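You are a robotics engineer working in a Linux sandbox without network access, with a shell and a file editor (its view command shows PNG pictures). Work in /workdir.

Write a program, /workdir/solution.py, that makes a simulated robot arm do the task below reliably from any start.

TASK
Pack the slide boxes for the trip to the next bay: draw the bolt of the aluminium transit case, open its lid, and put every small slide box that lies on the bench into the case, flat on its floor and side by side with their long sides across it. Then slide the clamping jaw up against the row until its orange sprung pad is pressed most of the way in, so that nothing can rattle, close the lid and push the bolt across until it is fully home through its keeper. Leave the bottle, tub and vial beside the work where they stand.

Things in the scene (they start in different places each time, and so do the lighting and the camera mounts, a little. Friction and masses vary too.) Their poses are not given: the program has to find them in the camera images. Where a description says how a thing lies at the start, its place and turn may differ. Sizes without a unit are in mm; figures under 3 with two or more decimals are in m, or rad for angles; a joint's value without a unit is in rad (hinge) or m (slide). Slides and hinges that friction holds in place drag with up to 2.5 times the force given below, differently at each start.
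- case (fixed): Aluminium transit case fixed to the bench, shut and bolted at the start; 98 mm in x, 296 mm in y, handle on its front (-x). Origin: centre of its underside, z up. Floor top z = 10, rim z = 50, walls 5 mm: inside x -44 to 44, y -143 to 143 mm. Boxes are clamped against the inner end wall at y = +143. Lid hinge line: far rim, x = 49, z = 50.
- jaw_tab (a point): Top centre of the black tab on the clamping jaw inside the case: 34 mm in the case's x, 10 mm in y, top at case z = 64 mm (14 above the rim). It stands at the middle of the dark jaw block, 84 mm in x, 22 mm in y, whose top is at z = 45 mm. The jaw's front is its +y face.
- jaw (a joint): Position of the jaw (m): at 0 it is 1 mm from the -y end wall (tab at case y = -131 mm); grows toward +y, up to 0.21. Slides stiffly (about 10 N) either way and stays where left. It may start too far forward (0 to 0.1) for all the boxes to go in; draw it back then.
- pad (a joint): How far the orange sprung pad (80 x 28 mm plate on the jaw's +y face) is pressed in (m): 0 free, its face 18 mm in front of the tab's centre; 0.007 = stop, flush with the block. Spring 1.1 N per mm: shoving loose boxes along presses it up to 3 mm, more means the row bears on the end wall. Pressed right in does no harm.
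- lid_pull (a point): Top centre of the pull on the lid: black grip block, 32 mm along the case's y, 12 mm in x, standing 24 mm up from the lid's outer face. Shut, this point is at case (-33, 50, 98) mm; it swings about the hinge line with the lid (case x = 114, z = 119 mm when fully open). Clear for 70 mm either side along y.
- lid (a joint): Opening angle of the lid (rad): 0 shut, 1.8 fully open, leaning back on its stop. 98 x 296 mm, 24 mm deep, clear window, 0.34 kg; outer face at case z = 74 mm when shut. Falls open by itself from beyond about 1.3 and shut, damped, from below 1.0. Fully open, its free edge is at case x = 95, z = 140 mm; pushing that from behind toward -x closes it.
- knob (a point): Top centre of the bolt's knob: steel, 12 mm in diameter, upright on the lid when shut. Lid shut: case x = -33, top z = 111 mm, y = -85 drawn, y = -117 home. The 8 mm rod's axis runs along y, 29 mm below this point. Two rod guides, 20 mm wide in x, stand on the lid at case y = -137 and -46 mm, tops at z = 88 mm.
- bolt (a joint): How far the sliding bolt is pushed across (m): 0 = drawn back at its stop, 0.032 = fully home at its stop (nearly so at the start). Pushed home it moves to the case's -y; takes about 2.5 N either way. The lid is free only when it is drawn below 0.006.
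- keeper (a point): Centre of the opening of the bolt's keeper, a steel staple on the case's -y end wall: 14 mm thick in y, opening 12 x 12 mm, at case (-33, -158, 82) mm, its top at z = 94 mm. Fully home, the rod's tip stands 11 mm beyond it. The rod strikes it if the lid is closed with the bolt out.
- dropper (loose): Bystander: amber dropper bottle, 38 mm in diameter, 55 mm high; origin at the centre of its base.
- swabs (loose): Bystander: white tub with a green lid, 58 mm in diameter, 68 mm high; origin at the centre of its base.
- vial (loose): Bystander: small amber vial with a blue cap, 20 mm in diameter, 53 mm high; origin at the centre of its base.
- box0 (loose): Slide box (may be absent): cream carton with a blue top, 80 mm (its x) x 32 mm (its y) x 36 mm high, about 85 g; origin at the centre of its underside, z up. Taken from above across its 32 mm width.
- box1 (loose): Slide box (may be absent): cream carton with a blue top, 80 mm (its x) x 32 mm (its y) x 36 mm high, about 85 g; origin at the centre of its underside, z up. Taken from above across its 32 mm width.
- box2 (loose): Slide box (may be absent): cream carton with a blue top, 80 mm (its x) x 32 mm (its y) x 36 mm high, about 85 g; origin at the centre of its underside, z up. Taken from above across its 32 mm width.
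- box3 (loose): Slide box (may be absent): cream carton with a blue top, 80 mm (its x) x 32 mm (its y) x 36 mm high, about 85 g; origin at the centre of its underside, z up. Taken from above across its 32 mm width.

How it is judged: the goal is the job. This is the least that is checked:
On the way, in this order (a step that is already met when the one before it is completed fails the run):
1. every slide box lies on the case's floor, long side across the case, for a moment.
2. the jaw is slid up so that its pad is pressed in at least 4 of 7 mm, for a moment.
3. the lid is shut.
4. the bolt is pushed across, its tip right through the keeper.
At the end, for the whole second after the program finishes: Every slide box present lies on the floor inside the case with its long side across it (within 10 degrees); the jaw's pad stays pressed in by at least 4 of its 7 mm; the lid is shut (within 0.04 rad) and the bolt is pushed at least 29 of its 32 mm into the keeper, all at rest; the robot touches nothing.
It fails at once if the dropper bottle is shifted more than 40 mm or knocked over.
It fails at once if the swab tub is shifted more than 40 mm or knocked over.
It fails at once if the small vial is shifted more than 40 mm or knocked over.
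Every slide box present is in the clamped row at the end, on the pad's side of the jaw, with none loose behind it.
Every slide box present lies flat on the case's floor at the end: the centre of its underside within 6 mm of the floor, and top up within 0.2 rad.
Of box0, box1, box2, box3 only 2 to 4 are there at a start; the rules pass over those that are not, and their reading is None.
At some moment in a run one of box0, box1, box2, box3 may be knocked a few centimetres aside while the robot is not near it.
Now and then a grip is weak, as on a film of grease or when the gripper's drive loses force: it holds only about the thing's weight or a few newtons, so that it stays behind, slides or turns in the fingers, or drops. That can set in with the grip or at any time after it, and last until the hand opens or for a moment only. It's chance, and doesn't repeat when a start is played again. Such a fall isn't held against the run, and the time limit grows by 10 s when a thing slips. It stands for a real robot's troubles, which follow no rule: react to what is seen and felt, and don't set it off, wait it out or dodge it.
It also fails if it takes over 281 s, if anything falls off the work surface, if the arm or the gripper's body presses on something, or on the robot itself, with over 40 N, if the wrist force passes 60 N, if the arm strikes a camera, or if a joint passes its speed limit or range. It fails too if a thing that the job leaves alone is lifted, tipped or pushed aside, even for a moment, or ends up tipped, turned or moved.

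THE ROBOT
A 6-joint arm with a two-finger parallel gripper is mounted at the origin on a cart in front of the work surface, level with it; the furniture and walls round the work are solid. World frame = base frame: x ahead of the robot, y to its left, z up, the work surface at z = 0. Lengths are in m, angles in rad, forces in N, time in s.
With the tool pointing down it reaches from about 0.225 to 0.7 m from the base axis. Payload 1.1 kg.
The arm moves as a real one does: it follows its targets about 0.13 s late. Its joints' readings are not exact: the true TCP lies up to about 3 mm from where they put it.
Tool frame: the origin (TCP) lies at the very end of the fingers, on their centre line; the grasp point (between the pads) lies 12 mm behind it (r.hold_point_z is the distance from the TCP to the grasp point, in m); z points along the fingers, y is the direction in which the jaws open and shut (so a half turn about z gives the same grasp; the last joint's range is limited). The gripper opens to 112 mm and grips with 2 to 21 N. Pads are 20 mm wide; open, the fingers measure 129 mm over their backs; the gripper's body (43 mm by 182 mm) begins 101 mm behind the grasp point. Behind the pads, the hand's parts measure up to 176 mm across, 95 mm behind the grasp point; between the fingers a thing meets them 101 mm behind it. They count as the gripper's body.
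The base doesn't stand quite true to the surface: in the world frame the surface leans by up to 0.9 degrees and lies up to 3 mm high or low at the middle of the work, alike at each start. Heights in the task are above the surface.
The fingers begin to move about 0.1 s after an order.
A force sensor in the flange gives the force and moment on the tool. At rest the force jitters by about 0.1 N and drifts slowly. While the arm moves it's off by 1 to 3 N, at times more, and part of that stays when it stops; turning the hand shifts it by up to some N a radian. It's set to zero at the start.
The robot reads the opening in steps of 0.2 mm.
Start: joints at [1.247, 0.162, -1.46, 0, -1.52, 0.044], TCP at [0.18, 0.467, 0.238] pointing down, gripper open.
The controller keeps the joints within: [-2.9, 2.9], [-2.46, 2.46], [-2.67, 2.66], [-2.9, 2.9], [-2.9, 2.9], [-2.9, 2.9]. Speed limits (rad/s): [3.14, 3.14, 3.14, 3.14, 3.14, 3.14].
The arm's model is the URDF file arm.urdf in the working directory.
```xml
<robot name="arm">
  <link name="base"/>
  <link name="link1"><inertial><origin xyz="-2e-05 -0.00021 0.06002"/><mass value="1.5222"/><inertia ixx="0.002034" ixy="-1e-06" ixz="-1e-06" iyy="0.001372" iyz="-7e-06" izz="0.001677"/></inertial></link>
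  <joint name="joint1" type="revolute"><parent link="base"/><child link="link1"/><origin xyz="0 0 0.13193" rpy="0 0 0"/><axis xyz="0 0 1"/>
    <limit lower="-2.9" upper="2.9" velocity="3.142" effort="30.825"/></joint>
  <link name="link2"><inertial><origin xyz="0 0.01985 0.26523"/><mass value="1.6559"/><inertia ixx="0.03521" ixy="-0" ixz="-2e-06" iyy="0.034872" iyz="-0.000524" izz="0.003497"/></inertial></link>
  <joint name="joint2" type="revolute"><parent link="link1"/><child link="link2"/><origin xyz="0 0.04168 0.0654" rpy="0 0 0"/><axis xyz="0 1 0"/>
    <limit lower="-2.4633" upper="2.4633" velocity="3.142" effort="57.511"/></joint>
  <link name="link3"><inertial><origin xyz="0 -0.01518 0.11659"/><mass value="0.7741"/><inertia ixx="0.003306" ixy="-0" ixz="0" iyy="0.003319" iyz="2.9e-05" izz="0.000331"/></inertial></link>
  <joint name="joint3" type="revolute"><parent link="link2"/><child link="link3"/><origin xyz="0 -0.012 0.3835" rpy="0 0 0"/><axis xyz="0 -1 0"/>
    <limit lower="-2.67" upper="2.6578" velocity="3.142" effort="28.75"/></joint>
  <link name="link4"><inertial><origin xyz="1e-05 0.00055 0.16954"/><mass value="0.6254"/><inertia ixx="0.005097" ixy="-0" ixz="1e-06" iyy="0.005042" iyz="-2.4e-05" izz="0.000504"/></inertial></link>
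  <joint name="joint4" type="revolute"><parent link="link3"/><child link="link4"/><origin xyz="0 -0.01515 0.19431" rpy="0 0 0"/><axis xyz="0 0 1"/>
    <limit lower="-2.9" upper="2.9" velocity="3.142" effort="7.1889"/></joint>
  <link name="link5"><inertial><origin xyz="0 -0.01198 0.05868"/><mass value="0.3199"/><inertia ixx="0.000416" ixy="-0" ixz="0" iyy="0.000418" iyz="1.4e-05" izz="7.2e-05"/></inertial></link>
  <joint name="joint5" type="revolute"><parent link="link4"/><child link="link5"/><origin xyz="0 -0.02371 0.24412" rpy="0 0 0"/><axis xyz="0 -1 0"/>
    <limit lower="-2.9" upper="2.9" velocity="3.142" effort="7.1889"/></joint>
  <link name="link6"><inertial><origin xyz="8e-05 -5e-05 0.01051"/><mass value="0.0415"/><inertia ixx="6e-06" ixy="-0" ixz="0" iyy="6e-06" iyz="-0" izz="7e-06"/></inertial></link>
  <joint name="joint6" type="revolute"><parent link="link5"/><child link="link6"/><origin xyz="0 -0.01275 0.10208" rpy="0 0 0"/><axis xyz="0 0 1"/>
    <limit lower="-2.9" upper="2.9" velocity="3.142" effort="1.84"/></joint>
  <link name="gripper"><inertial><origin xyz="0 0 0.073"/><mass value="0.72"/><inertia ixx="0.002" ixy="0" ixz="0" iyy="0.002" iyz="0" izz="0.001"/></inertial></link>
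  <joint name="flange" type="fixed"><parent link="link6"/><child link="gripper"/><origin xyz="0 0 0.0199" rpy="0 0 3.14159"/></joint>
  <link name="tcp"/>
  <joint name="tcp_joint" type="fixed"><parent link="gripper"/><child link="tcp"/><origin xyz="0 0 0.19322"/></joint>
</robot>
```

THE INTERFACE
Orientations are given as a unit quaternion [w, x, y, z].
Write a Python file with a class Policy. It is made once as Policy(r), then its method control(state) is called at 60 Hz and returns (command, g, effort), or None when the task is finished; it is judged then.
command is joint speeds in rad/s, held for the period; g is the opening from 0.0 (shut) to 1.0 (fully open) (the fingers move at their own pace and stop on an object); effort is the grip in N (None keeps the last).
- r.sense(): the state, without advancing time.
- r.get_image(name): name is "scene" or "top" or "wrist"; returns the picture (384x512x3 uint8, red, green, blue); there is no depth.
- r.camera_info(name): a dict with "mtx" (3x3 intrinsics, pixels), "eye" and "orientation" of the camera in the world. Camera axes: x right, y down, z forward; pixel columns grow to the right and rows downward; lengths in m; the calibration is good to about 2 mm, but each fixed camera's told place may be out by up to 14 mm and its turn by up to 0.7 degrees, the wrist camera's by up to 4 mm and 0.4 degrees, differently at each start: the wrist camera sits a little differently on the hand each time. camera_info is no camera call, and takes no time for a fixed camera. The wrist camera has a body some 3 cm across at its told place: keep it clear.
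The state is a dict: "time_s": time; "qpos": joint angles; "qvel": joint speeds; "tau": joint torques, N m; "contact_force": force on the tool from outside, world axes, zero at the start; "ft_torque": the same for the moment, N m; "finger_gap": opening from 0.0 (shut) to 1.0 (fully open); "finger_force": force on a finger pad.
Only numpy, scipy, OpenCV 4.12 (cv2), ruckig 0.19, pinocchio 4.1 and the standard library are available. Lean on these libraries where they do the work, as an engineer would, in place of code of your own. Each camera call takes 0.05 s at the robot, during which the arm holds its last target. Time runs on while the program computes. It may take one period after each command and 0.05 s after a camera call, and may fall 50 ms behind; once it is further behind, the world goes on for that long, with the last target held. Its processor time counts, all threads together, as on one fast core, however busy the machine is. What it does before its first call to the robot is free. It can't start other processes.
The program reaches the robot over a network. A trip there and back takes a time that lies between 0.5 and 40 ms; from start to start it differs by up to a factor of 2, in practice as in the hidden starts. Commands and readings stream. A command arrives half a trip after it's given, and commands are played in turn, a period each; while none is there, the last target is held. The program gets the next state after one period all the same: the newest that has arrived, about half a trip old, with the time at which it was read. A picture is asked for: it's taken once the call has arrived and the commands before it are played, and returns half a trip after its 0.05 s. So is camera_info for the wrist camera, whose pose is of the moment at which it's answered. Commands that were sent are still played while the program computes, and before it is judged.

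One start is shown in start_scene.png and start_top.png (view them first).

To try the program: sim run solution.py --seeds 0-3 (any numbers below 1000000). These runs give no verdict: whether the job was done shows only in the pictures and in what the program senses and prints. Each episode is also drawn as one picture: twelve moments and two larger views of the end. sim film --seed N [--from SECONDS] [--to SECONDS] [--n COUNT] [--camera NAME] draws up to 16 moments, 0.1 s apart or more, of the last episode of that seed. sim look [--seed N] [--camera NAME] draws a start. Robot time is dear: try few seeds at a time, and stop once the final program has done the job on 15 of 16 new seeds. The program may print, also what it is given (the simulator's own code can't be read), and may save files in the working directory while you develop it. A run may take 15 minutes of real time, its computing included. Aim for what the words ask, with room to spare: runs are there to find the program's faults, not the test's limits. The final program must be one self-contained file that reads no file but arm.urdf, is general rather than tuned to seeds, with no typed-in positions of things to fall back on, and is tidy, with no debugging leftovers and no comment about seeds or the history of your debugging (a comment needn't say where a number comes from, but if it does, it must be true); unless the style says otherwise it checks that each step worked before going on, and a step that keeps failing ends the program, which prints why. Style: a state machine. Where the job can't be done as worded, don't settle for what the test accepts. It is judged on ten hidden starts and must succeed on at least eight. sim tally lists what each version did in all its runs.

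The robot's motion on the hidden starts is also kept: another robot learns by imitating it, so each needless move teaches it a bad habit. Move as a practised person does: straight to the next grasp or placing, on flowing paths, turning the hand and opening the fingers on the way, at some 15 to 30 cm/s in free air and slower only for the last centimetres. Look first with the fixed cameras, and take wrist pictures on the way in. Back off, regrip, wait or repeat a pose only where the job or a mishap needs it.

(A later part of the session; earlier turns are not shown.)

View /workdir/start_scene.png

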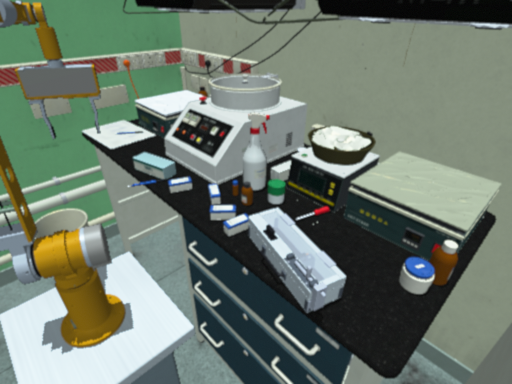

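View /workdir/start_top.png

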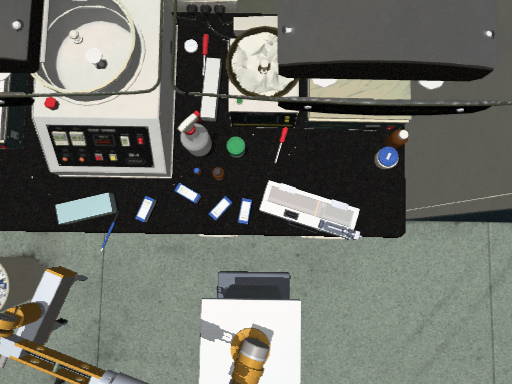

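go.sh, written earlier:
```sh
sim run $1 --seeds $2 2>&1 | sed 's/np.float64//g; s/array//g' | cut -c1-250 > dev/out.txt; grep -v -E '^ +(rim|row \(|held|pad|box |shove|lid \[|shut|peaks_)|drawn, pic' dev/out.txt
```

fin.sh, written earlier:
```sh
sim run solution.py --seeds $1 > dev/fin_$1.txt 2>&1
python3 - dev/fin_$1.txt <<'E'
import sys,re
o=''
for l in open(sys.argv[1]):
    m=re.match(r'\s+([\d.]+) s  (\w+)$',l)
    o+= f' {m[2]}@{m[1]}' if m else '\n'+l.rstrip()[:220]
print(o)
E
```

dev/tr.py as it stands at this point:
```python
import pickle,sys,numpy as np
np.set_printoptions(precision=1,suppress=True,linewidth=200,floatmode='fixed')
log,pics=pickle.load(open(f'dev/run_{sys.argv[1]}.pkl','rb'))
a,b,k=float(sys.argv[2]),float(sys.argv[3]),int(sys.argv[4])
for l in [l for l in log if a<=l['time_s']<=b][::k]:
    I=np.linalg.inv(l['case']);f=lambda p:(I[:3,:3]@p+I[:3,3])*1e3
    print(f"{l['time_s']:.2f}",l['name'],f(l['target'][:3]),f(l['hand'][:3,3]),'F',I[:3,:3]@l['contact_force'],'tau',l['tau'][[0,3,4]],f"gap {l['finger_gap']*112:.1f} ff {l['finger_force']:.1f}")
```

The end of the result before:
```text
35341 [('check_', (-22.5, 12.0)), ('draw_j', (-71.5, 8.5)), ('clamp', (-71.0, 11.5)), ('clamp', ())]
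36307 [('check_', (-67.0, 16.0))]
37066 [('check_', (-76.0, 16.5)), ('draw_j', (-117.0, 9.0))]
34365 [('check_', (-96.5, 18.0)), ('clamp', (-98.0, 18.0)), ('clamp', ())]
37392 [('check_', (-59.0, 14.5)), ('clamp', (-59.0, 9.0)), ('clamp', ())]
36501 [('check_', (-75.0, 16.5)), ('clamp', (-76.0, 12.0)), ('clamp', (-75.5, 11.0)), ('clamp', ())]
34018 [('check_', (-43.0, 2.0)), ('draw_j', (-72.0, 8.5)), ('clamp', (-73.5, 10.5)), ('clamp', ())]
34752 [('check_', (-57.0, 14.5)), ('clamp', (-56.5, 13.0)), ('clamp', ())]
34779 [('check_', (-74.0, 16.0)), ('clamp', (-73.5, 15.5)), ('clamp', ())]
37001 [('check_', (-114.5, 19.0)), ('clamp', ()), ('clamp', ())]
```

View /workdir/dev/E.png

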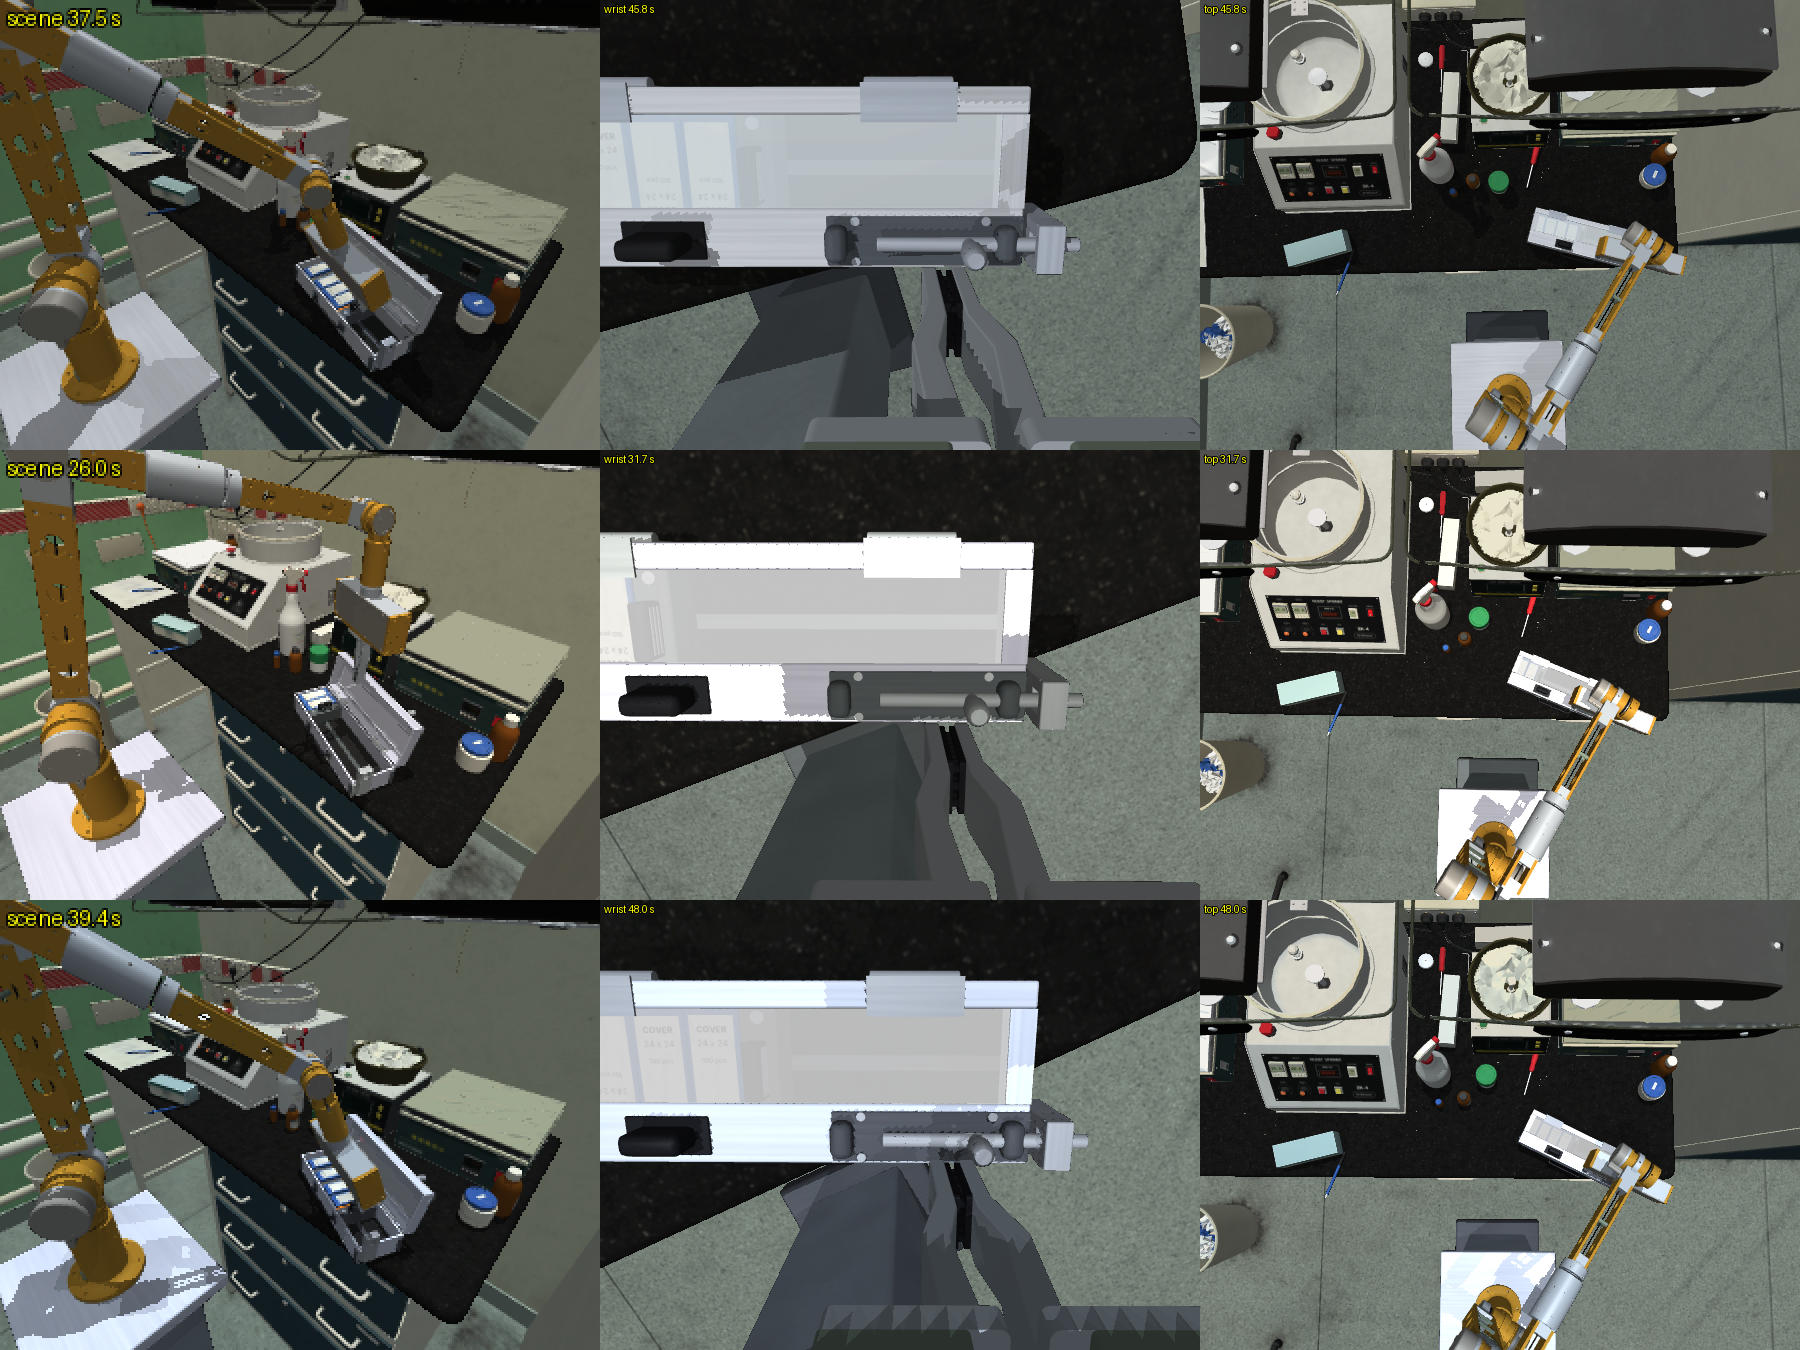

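```bash
cd /workdir && sh dev/fin.sh 400-403
```

```text

seed 400: ran (31.47 s)
  peaks (forces smoothed over 0.04 s; joint_speed as a share of its limit): {'wrist_N': 26.88, 'joint_speed': 0.55}
  printed: survey@0.0 locate_case@0.0 draw_bolt@3.1 open_lid@6.0 check_open@9.3 pick@9.7 take@11.2 place@12.4 pick@14.7 take@16.0 place@17.3 clamp@19.9 close_lid@24.8 push_bolt@27.6
    Done: the boxes are clamped and the case is shut and bolted.
seed 401: ran (32.61 s)
  peaks (forces smoothed over 0.04 s; joint_speed as a share of its limit): {'wrist_N': 28.35, 'joint_speed': 0.68}
  printed: survey@0.0 locate_case@0.0 draw_bolt@3.0 open_lid@5.6 check_open@8.9 pick@9.4 take@10.8 place@12.0 pick@14.3 take@16.4 place@17.7 clamp@21.1 close_lid@26.2 push_bolt@29.0
    Done: the boxes are clamped and the case is shut and bolted.
seed 402: ran (32.82 s)
  peaks (forces smoothed over 0.04 s; joint_speed as a share of its limit): {'wrist_N': 26.99, 'joint_speed': 0.55}
  printed: survey@0.0 locate_case@0.0 draw_bolt@3.0 open_lid@5.6 check_open@8.9 pick@9.4 take@11.1 place@12.3 pick@15.1 take@17.1 place@18.3 clamp@21.6 close_lid@26.4 push_bolt@29.2
    Done: the boxes are clamped and the case is shut and bolted.
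seed 403: ran (39.32 s)
  peaks (forces smoothed over 0.04 s; joint_speed as a share of its limit): {'wrist_N': 27.93, 'joint_speed': 0.55}
  printed: survey@0.0 locate_case@0.0 draw_bolt@3.1 open_lid@5.6 check_open@9.0 pick@9.4 take@11.2 place@12.4 pick@15.1 take@17.1 place@18.4 pick@21.7 take@23.8 place@25.1 clamp@28.5 close_lid@33.0 push_bolt@35.7
    Done: the boxes are clamped and the case is shut and bolted.
seed 400 drawn, picture: /workdir/pics/film_42_400.png
seed 401 drawn, picture: /workdir/pics/film_42_401.png
seed 402 drawn, picture: /workdir/pics/film_42_402.png
seed 403 drawn, picture: /workdir/pics/film_42_403.png
4 run
```

```bash
cd /workdir && sh dev/fin.sh 404-407; cat > dev/ends.py <<'EOF'
import cv2,numpy as np,glob,sys,os
ims=[cv2.imread(max(glob.glob(f'/workdir/pics/film_*_{s}.png'),key=os.path.getmtime)) for s in sys.argv[1:]]
rows=[]
for s,i in zip(sys.argv[1:],ims):
    r=np.hstack([i[0:225,0:300],i[450:675,0:900],cv2.resize(i[675:],(600,225),interpolation=cv2.INTER_AREA)])
    cv2.putText(r,s,(5,215),0,.7,(0,255,255),2);rows.append(r)
cv2.imwrite('/workdir/dev/E.png',np.vstack(rows))
EOF
python3 dev/ends.py 400 401 402 403 404 405 406 407
```

View /workdir/dev/E.png

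```text

seed 404: ran (33.58 s)
  peaks (forces smoothed over 0.04 s; joint_speed as a share of its limit): {'wrist_N': 28.83, 'joint_speed': 0.57}
  printed: survey@0.0 locate_case@0.0 draw_bolt@3.1 open_lid@5.8 check_open@9.1 pick@9.5 take@11.5 place@12.8 pick@15.7 take@17.5 place@18.7 clamp@21.8 close_lid@27.2 push_bolt@30.0
    Done: the boxes are clamped and the case is shut and bolted.
seed 405: ran (52.24 s)
  peaks (forces smoothed over 0.04 s; joint_speed as a share of its limit): {'wrist_N': 26.63, 'joint_speed': 0.62}
  printed: survey@0.0 locate_case@0.0 draw_bolt@3.6 open_lid@6.2 check_open@9.5 draw_jaw@9.9 pick@13.0 take@15.6 place@16.8 pick@19.9 take@21.9 place@23.2 pick@26.2 take@28.5 place@29.7 pick@33.3 take@36.1 place@37.3 clamp@41.3 close_lid@45.9 push_bolt@48.6
    Done: the boxes are clamped and the case is shut and bolted.
seed 406: ran (43.98 s, 0.38 s of it while the program computed)
  peaks (forces smoothed over 0.04 s; joint_speed as a share of its limit): {'wrist_N': 16.38, 'joint_speed': 0.47}
  printed: survey@0.0 locate_case@0.0 draw_bolt@3.3 open_lid@5.8 check_open@9.1 draw_jaw@9.6 pick@12.4 take@14.2 place@15.4 pick@17.8 take@19.3 place@20.6 pick@23.5 take@25.5 place@26.8 pick@30.1 take@32.8 place@34.0 clamp@37.9
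              a box does not lie well in the case search@38.2 clamp@39.2
              a box does not lie well in the case search@39.8 clamp@40.5
              a box does not lie well in the case search@41.2 clamp@42.0
    Giving up: a box does not lie well in the case (4 times).
seed 407: ran (49.17 s)
  peaks (forces smoothed over 0.04 s; joint_speed as a share of its limit): {'wrist_N': 27.38, 'joint_speed': 0.55}
  printed: survey@0.0 locate_case@0.0 draw_bolt@3.2 open_lid@5.8 check_open@9.2 draw_jaw@9.6 pick@12.4 take@14.3 place@15.6 pick@18.2 take@19.9 place@21.2 pick@24.2 take@26.2 place@27.4 pick@30.8 take@33.4 place@34.6 clamp@38.6 close_lid@42.8 push_bolt@45.5
    Done: the boxes are clamped and the case is shut and bolted.
seed 404 drawn, picture: /workdir/pics/film_46_404.png
seed 405 drawn, picture: /workdir/pics/film_46_405.png
seed 406 drawn, picture: /workdir/pics/film_46_406.png
seed 407 drawn, picture: /workdir/pics/film_46_407.png
4 run
```

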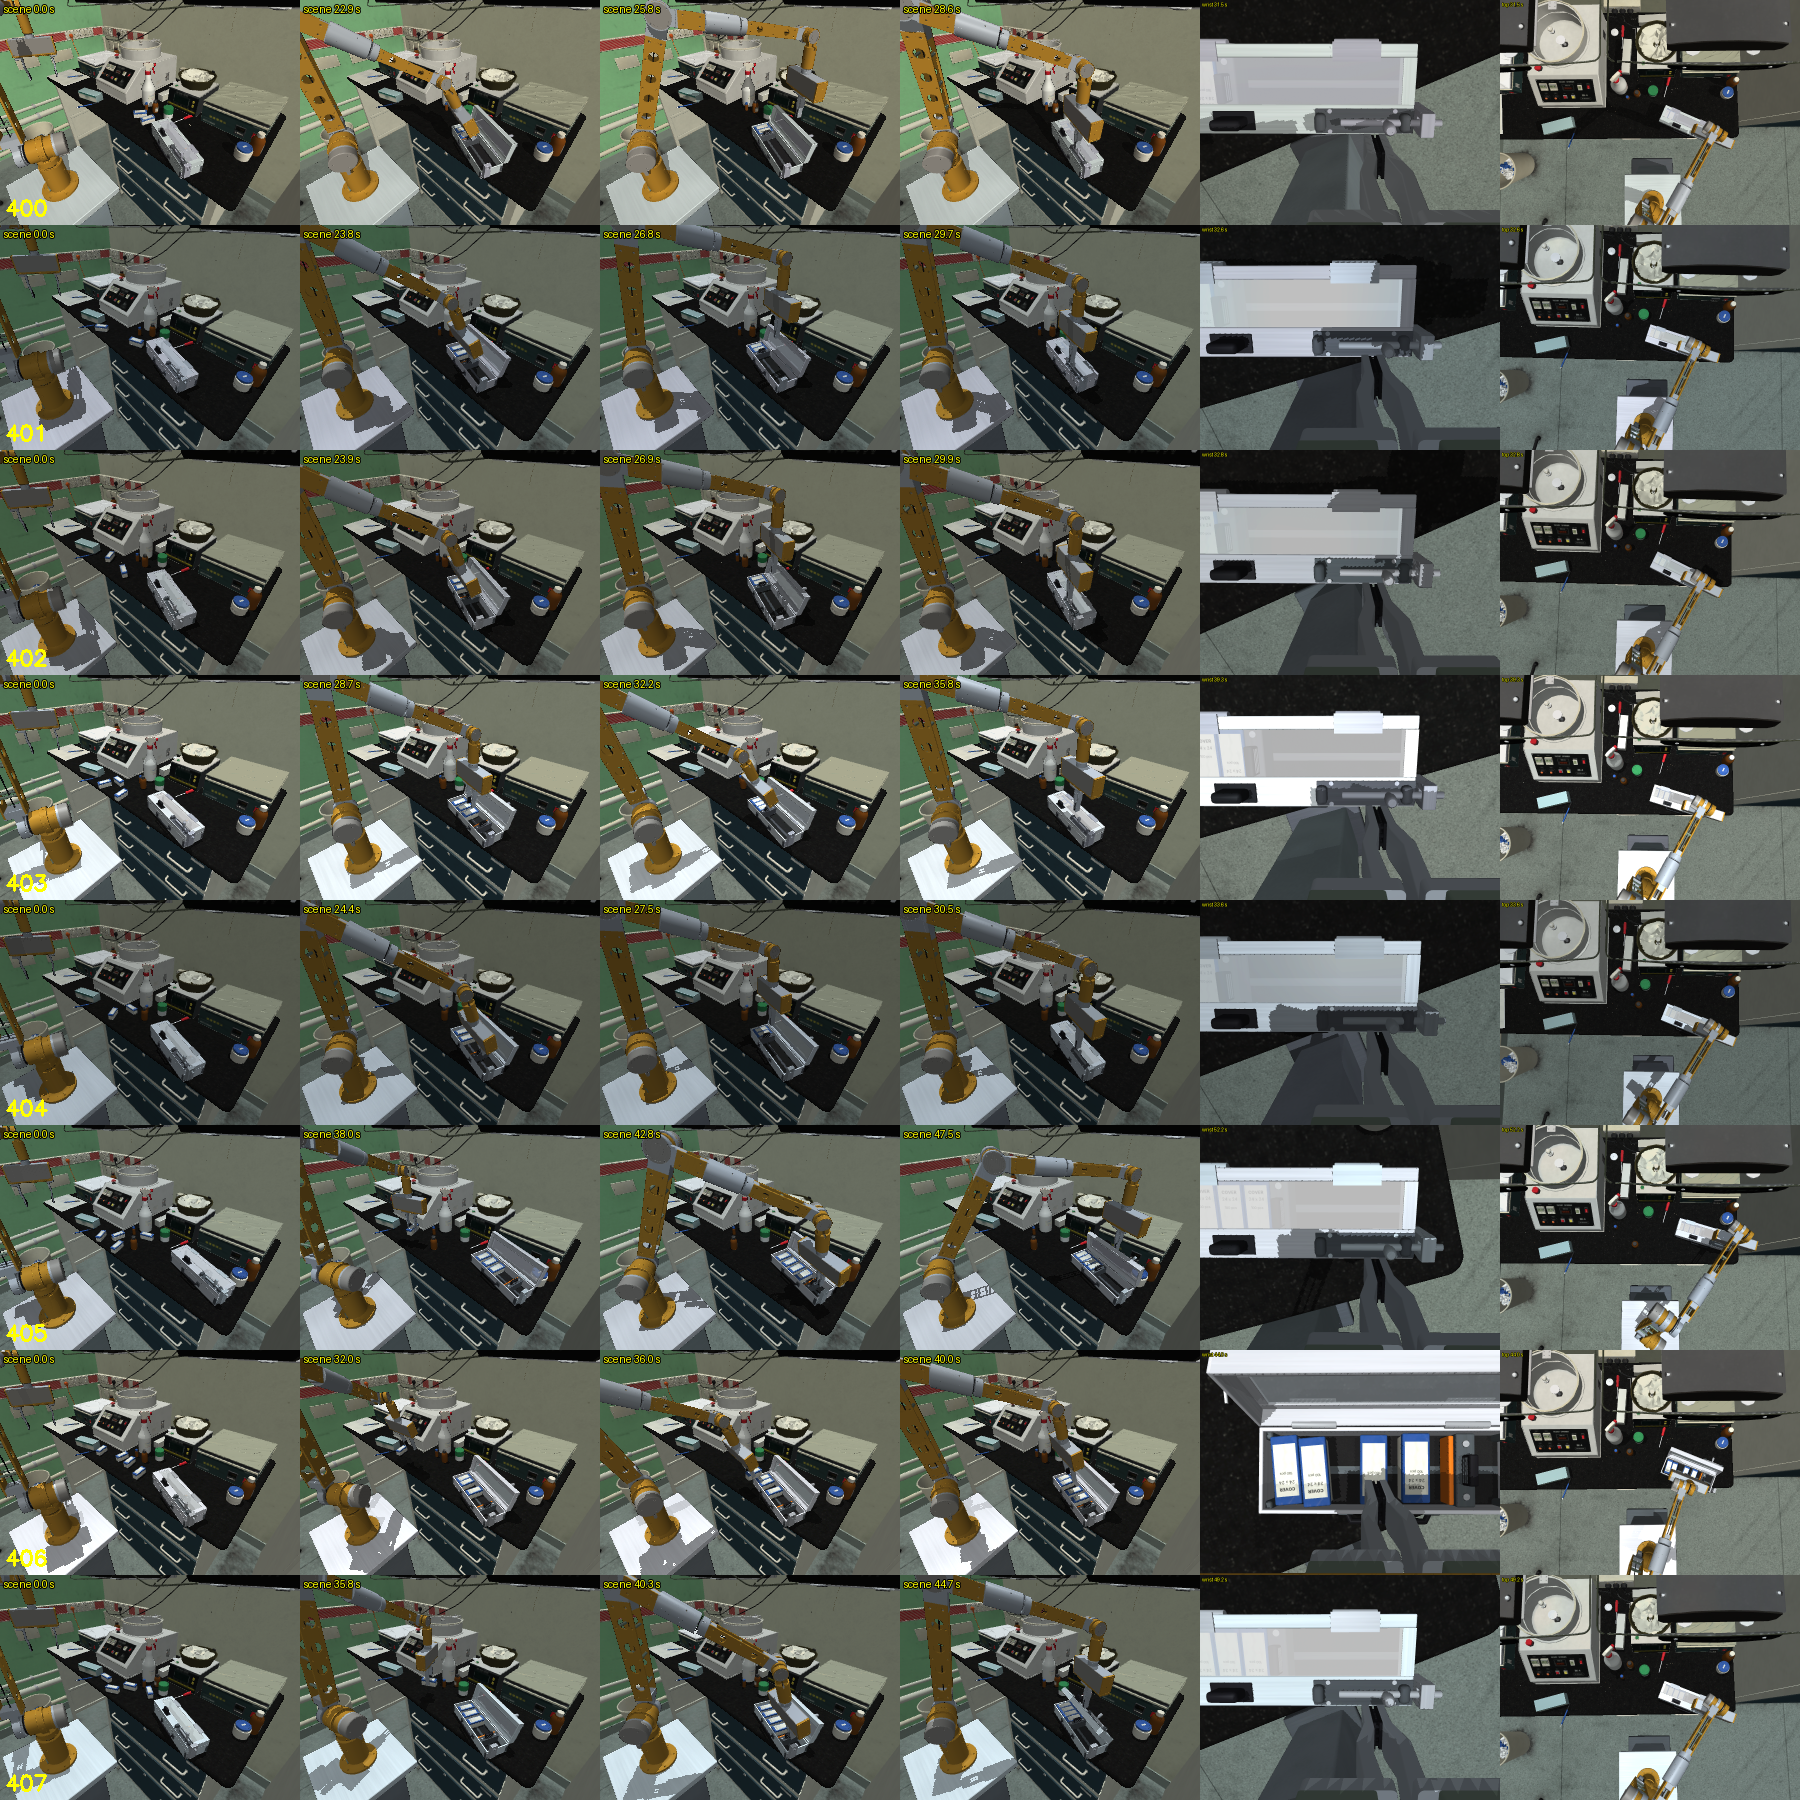

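```bash
cd /workdir && sh dev/go.sh dev/logged.py 406 | tail -16; sim film --seed 406 --from 21 --to 38 --n 16 --camera top
```

```text
      26.8 s  place
      30.1 s  pick
      32.8 s  take
      34.0 s  place
      37.9 s  clamp
              a box does not lie well in the case
      38.2 s  search
      39.3 s  clamp
              a box does not lie well in the case
      39.8 s  search
      40.8 s  clamp
      45.8 s  close_lid
      48.5 s  push_bolt
    Done: the boxes are clamped and the case is shut and bolted.
    tag 36063
1 run
picture: /workdir/pics/part_3_406.png
```

View /workdir/pics/part_3_406.png

```bash
cd /workdir && cat > dev/t11.py <<'EOF'
import pickle,glob,numpy as np,os,sys
exec(open('solution.py').read())
log,pics=pickle.load(open(f'dev/run_{sys.argv[1]}.pkl','rb'))
ims=[]
for p in pics:
    if p['name'] in('place','clamp','search') and p['cam']=='wrist':
        v=View(p['im'],p['K'],p['pose']);v.hidden=p['hidden'];C=np.linalg.inv(p['case'])
        print(p['name'],round(p['t'],1))
        im=p['im'][...,::-1].copy()
        for e in p['packed']:
            b,sh=LABEL.fit(v,e,(5,5,4),(.005,.005,.1),(9,5,3,2))
            print('   ',((C@e)[:3,3]*1e3).round(0),((C@b)[:3,3]*1e3).round(1),round(wrap(heading(C@b),np.pi),3),sh.round(2))
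            for u in v.project(b,LABEL.points): cv2.circle(im,tuple(np.int32(u)),1,(0,0,255),-1)
        ims.append(im)
ims+= [ims[0]*0]*(-len(ims)%3)
cv2.imwrite('dev/W.png',np.vstack([np.hstack(ims[i:i+3]) for i in range(0,len(ims),3)]))
EOF
python3 dev/t11.py 36063
```

View /workdir/dev/W.png

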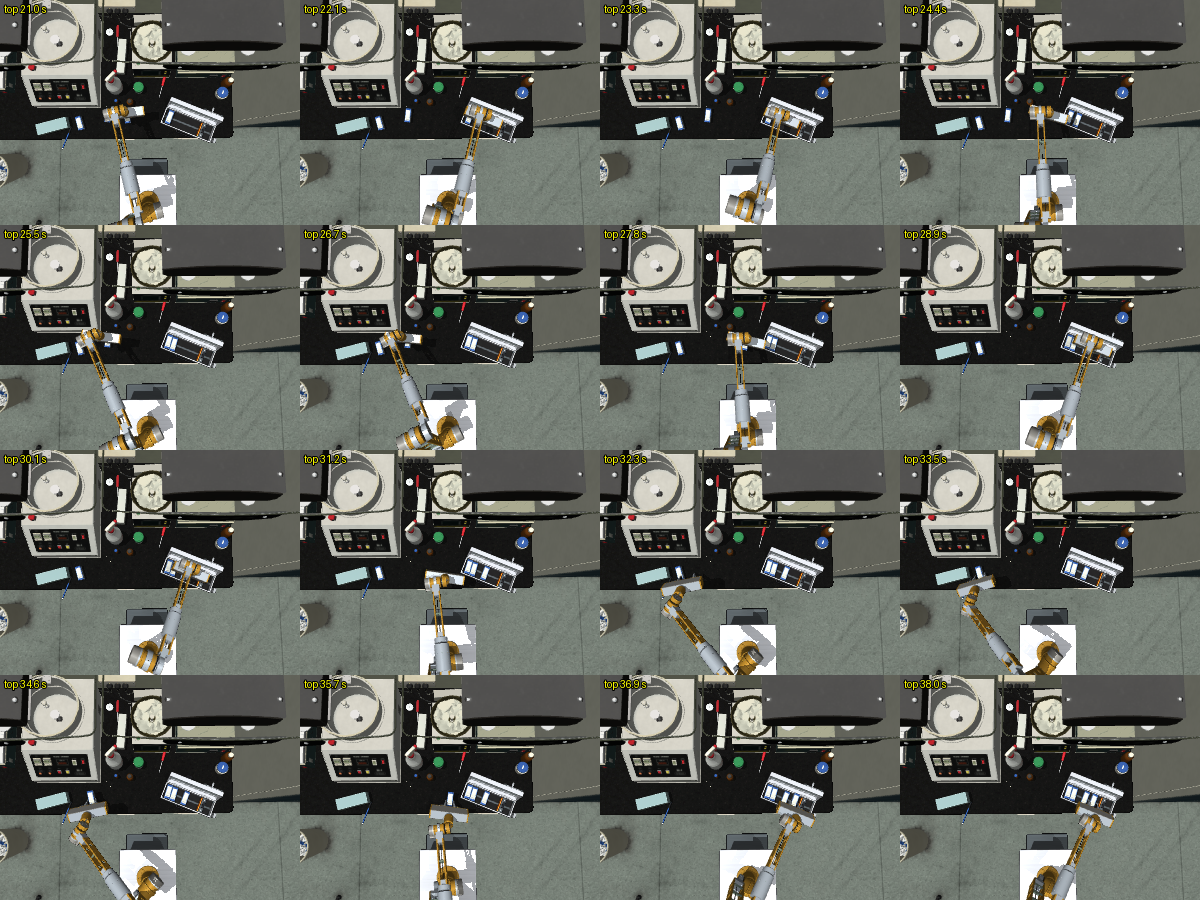

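```text
place 16.3
place 22.1
    [ -0. 112.  28.] [  0.7 111.1  32.4] -0.002 [0. 1. 1. 1.]
place 28.7
    [  0. 112.  28.] [  0.2 117.1  29.5] 0.088 [1. 1. 1. 1.]
    [ 0. 66. 28.] [-0.7 65.6 28.2] 0.052 [0.55 0.   0.24 0.  ]
place 36.6
    [  1. 113.  29.] [ -0.6 117.6  30.2] 0.088 [1. 1. 1. 1.]
    [ 0. 66. 29.] [-1.  66.  28.9] 0.041 [0.29 0.   0.24 0.  ]
    [ 0. 19. 28.] [ 0.  18.6 30.5] -0.008 [1. 1. 1. 1.]
clamp 38.2
    [  1. 113.  29.] [ -0.  118.9  28.8] 0.086 [1. 1. 1. 1.]
    [ 1. 67. 29.] [-0.9 66.6 29.5] 0.032 [0.29 0.   0.24 0.  ]
    [ 0. 20. 28.] [ 0.3 18.1 31.8] -0.005 [1. 1. 1. 1.]
    [  0. -28.  28.] [  0.1 -29.4  40.6] -0.003 [0.   0.97 1.   1.  ]
search 39.3
    [  1. 113.  29.] [  0.7 119.3  28.4] 0.088 [1. 1. 1. 1.]
    [ 0. 20. 28.] [ 1.2 19.  29.5] -0.003 [1. 1. 1. 1.]
    [  0. -28.  28.] [  2.7 -29.4  29.6] -0.003 [1. 1. 1. 1.]
clamp 39.8
    [  1. 119.  28.] [  1.4 117.9  33.6] 0.035 [0.94 0.31 0.88 0.44]
    [-1. 87. 29.] [-1.1 84.7 51. ] 0.085 [0.   0.9  0.94 0.97]
    [ 1. 19. 30.] [ 2.  19.1 35.5] -0.036 [0.94 0.64 1.   0.38]
    [  3. -29.  30.] [  3.5 -27.5  35.3] 0.041 [0.92 0.26 0.94 0.44]
search 40.8
    [-1. 87. 29.] [-0.7 86.7 28.9] 0.085 [1. 1. 1. 1.]
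    [ 1. 19. 30.] [ 1.8 18.8 29.8] -0.005 [1. 1. 1. 1.]
    [  3. -29.  30.] [  3.3 -29.2  29.6] 0.013 [0.25 0.   0.   0.53]
clamp 41.5
    [  1. 119.  28.] [  1.3 118.8  30.4] 0.087 [1.   0.   0.94 1.  ]
    [-1. 87. 29.] [-0.5 84.6 30.3] 0.089 [1.  0.  1.  0.9]
    [ 2. 19. 30.] [ 2.  19.4 32.4] -0.004 [1.   0.   0.88 1.  ]
    [  3. -29.  30.] [  3.4 -28.5  32.3] -0.001 [1.   0.03 0.88 1.  ]
clamp 45.8
    [  1. 119.  28.] [  0.3 127.3  32. ] 0.005 [0.94 0.97 1.   0.  ]
    [-1. 87. 29.] [-1.2 86.7 30.5] 0.096 [0.76 0.   0.59 0.  ]
    [ 2. 19. 30.] [ 2.  18.8 32.1] -0.003 [0.41 0.   0.41 0.  ]
    [  3. -29.  30.] [  2.7 -29.3  29.8] -0.004 [0. 0. 0. 0.]
```

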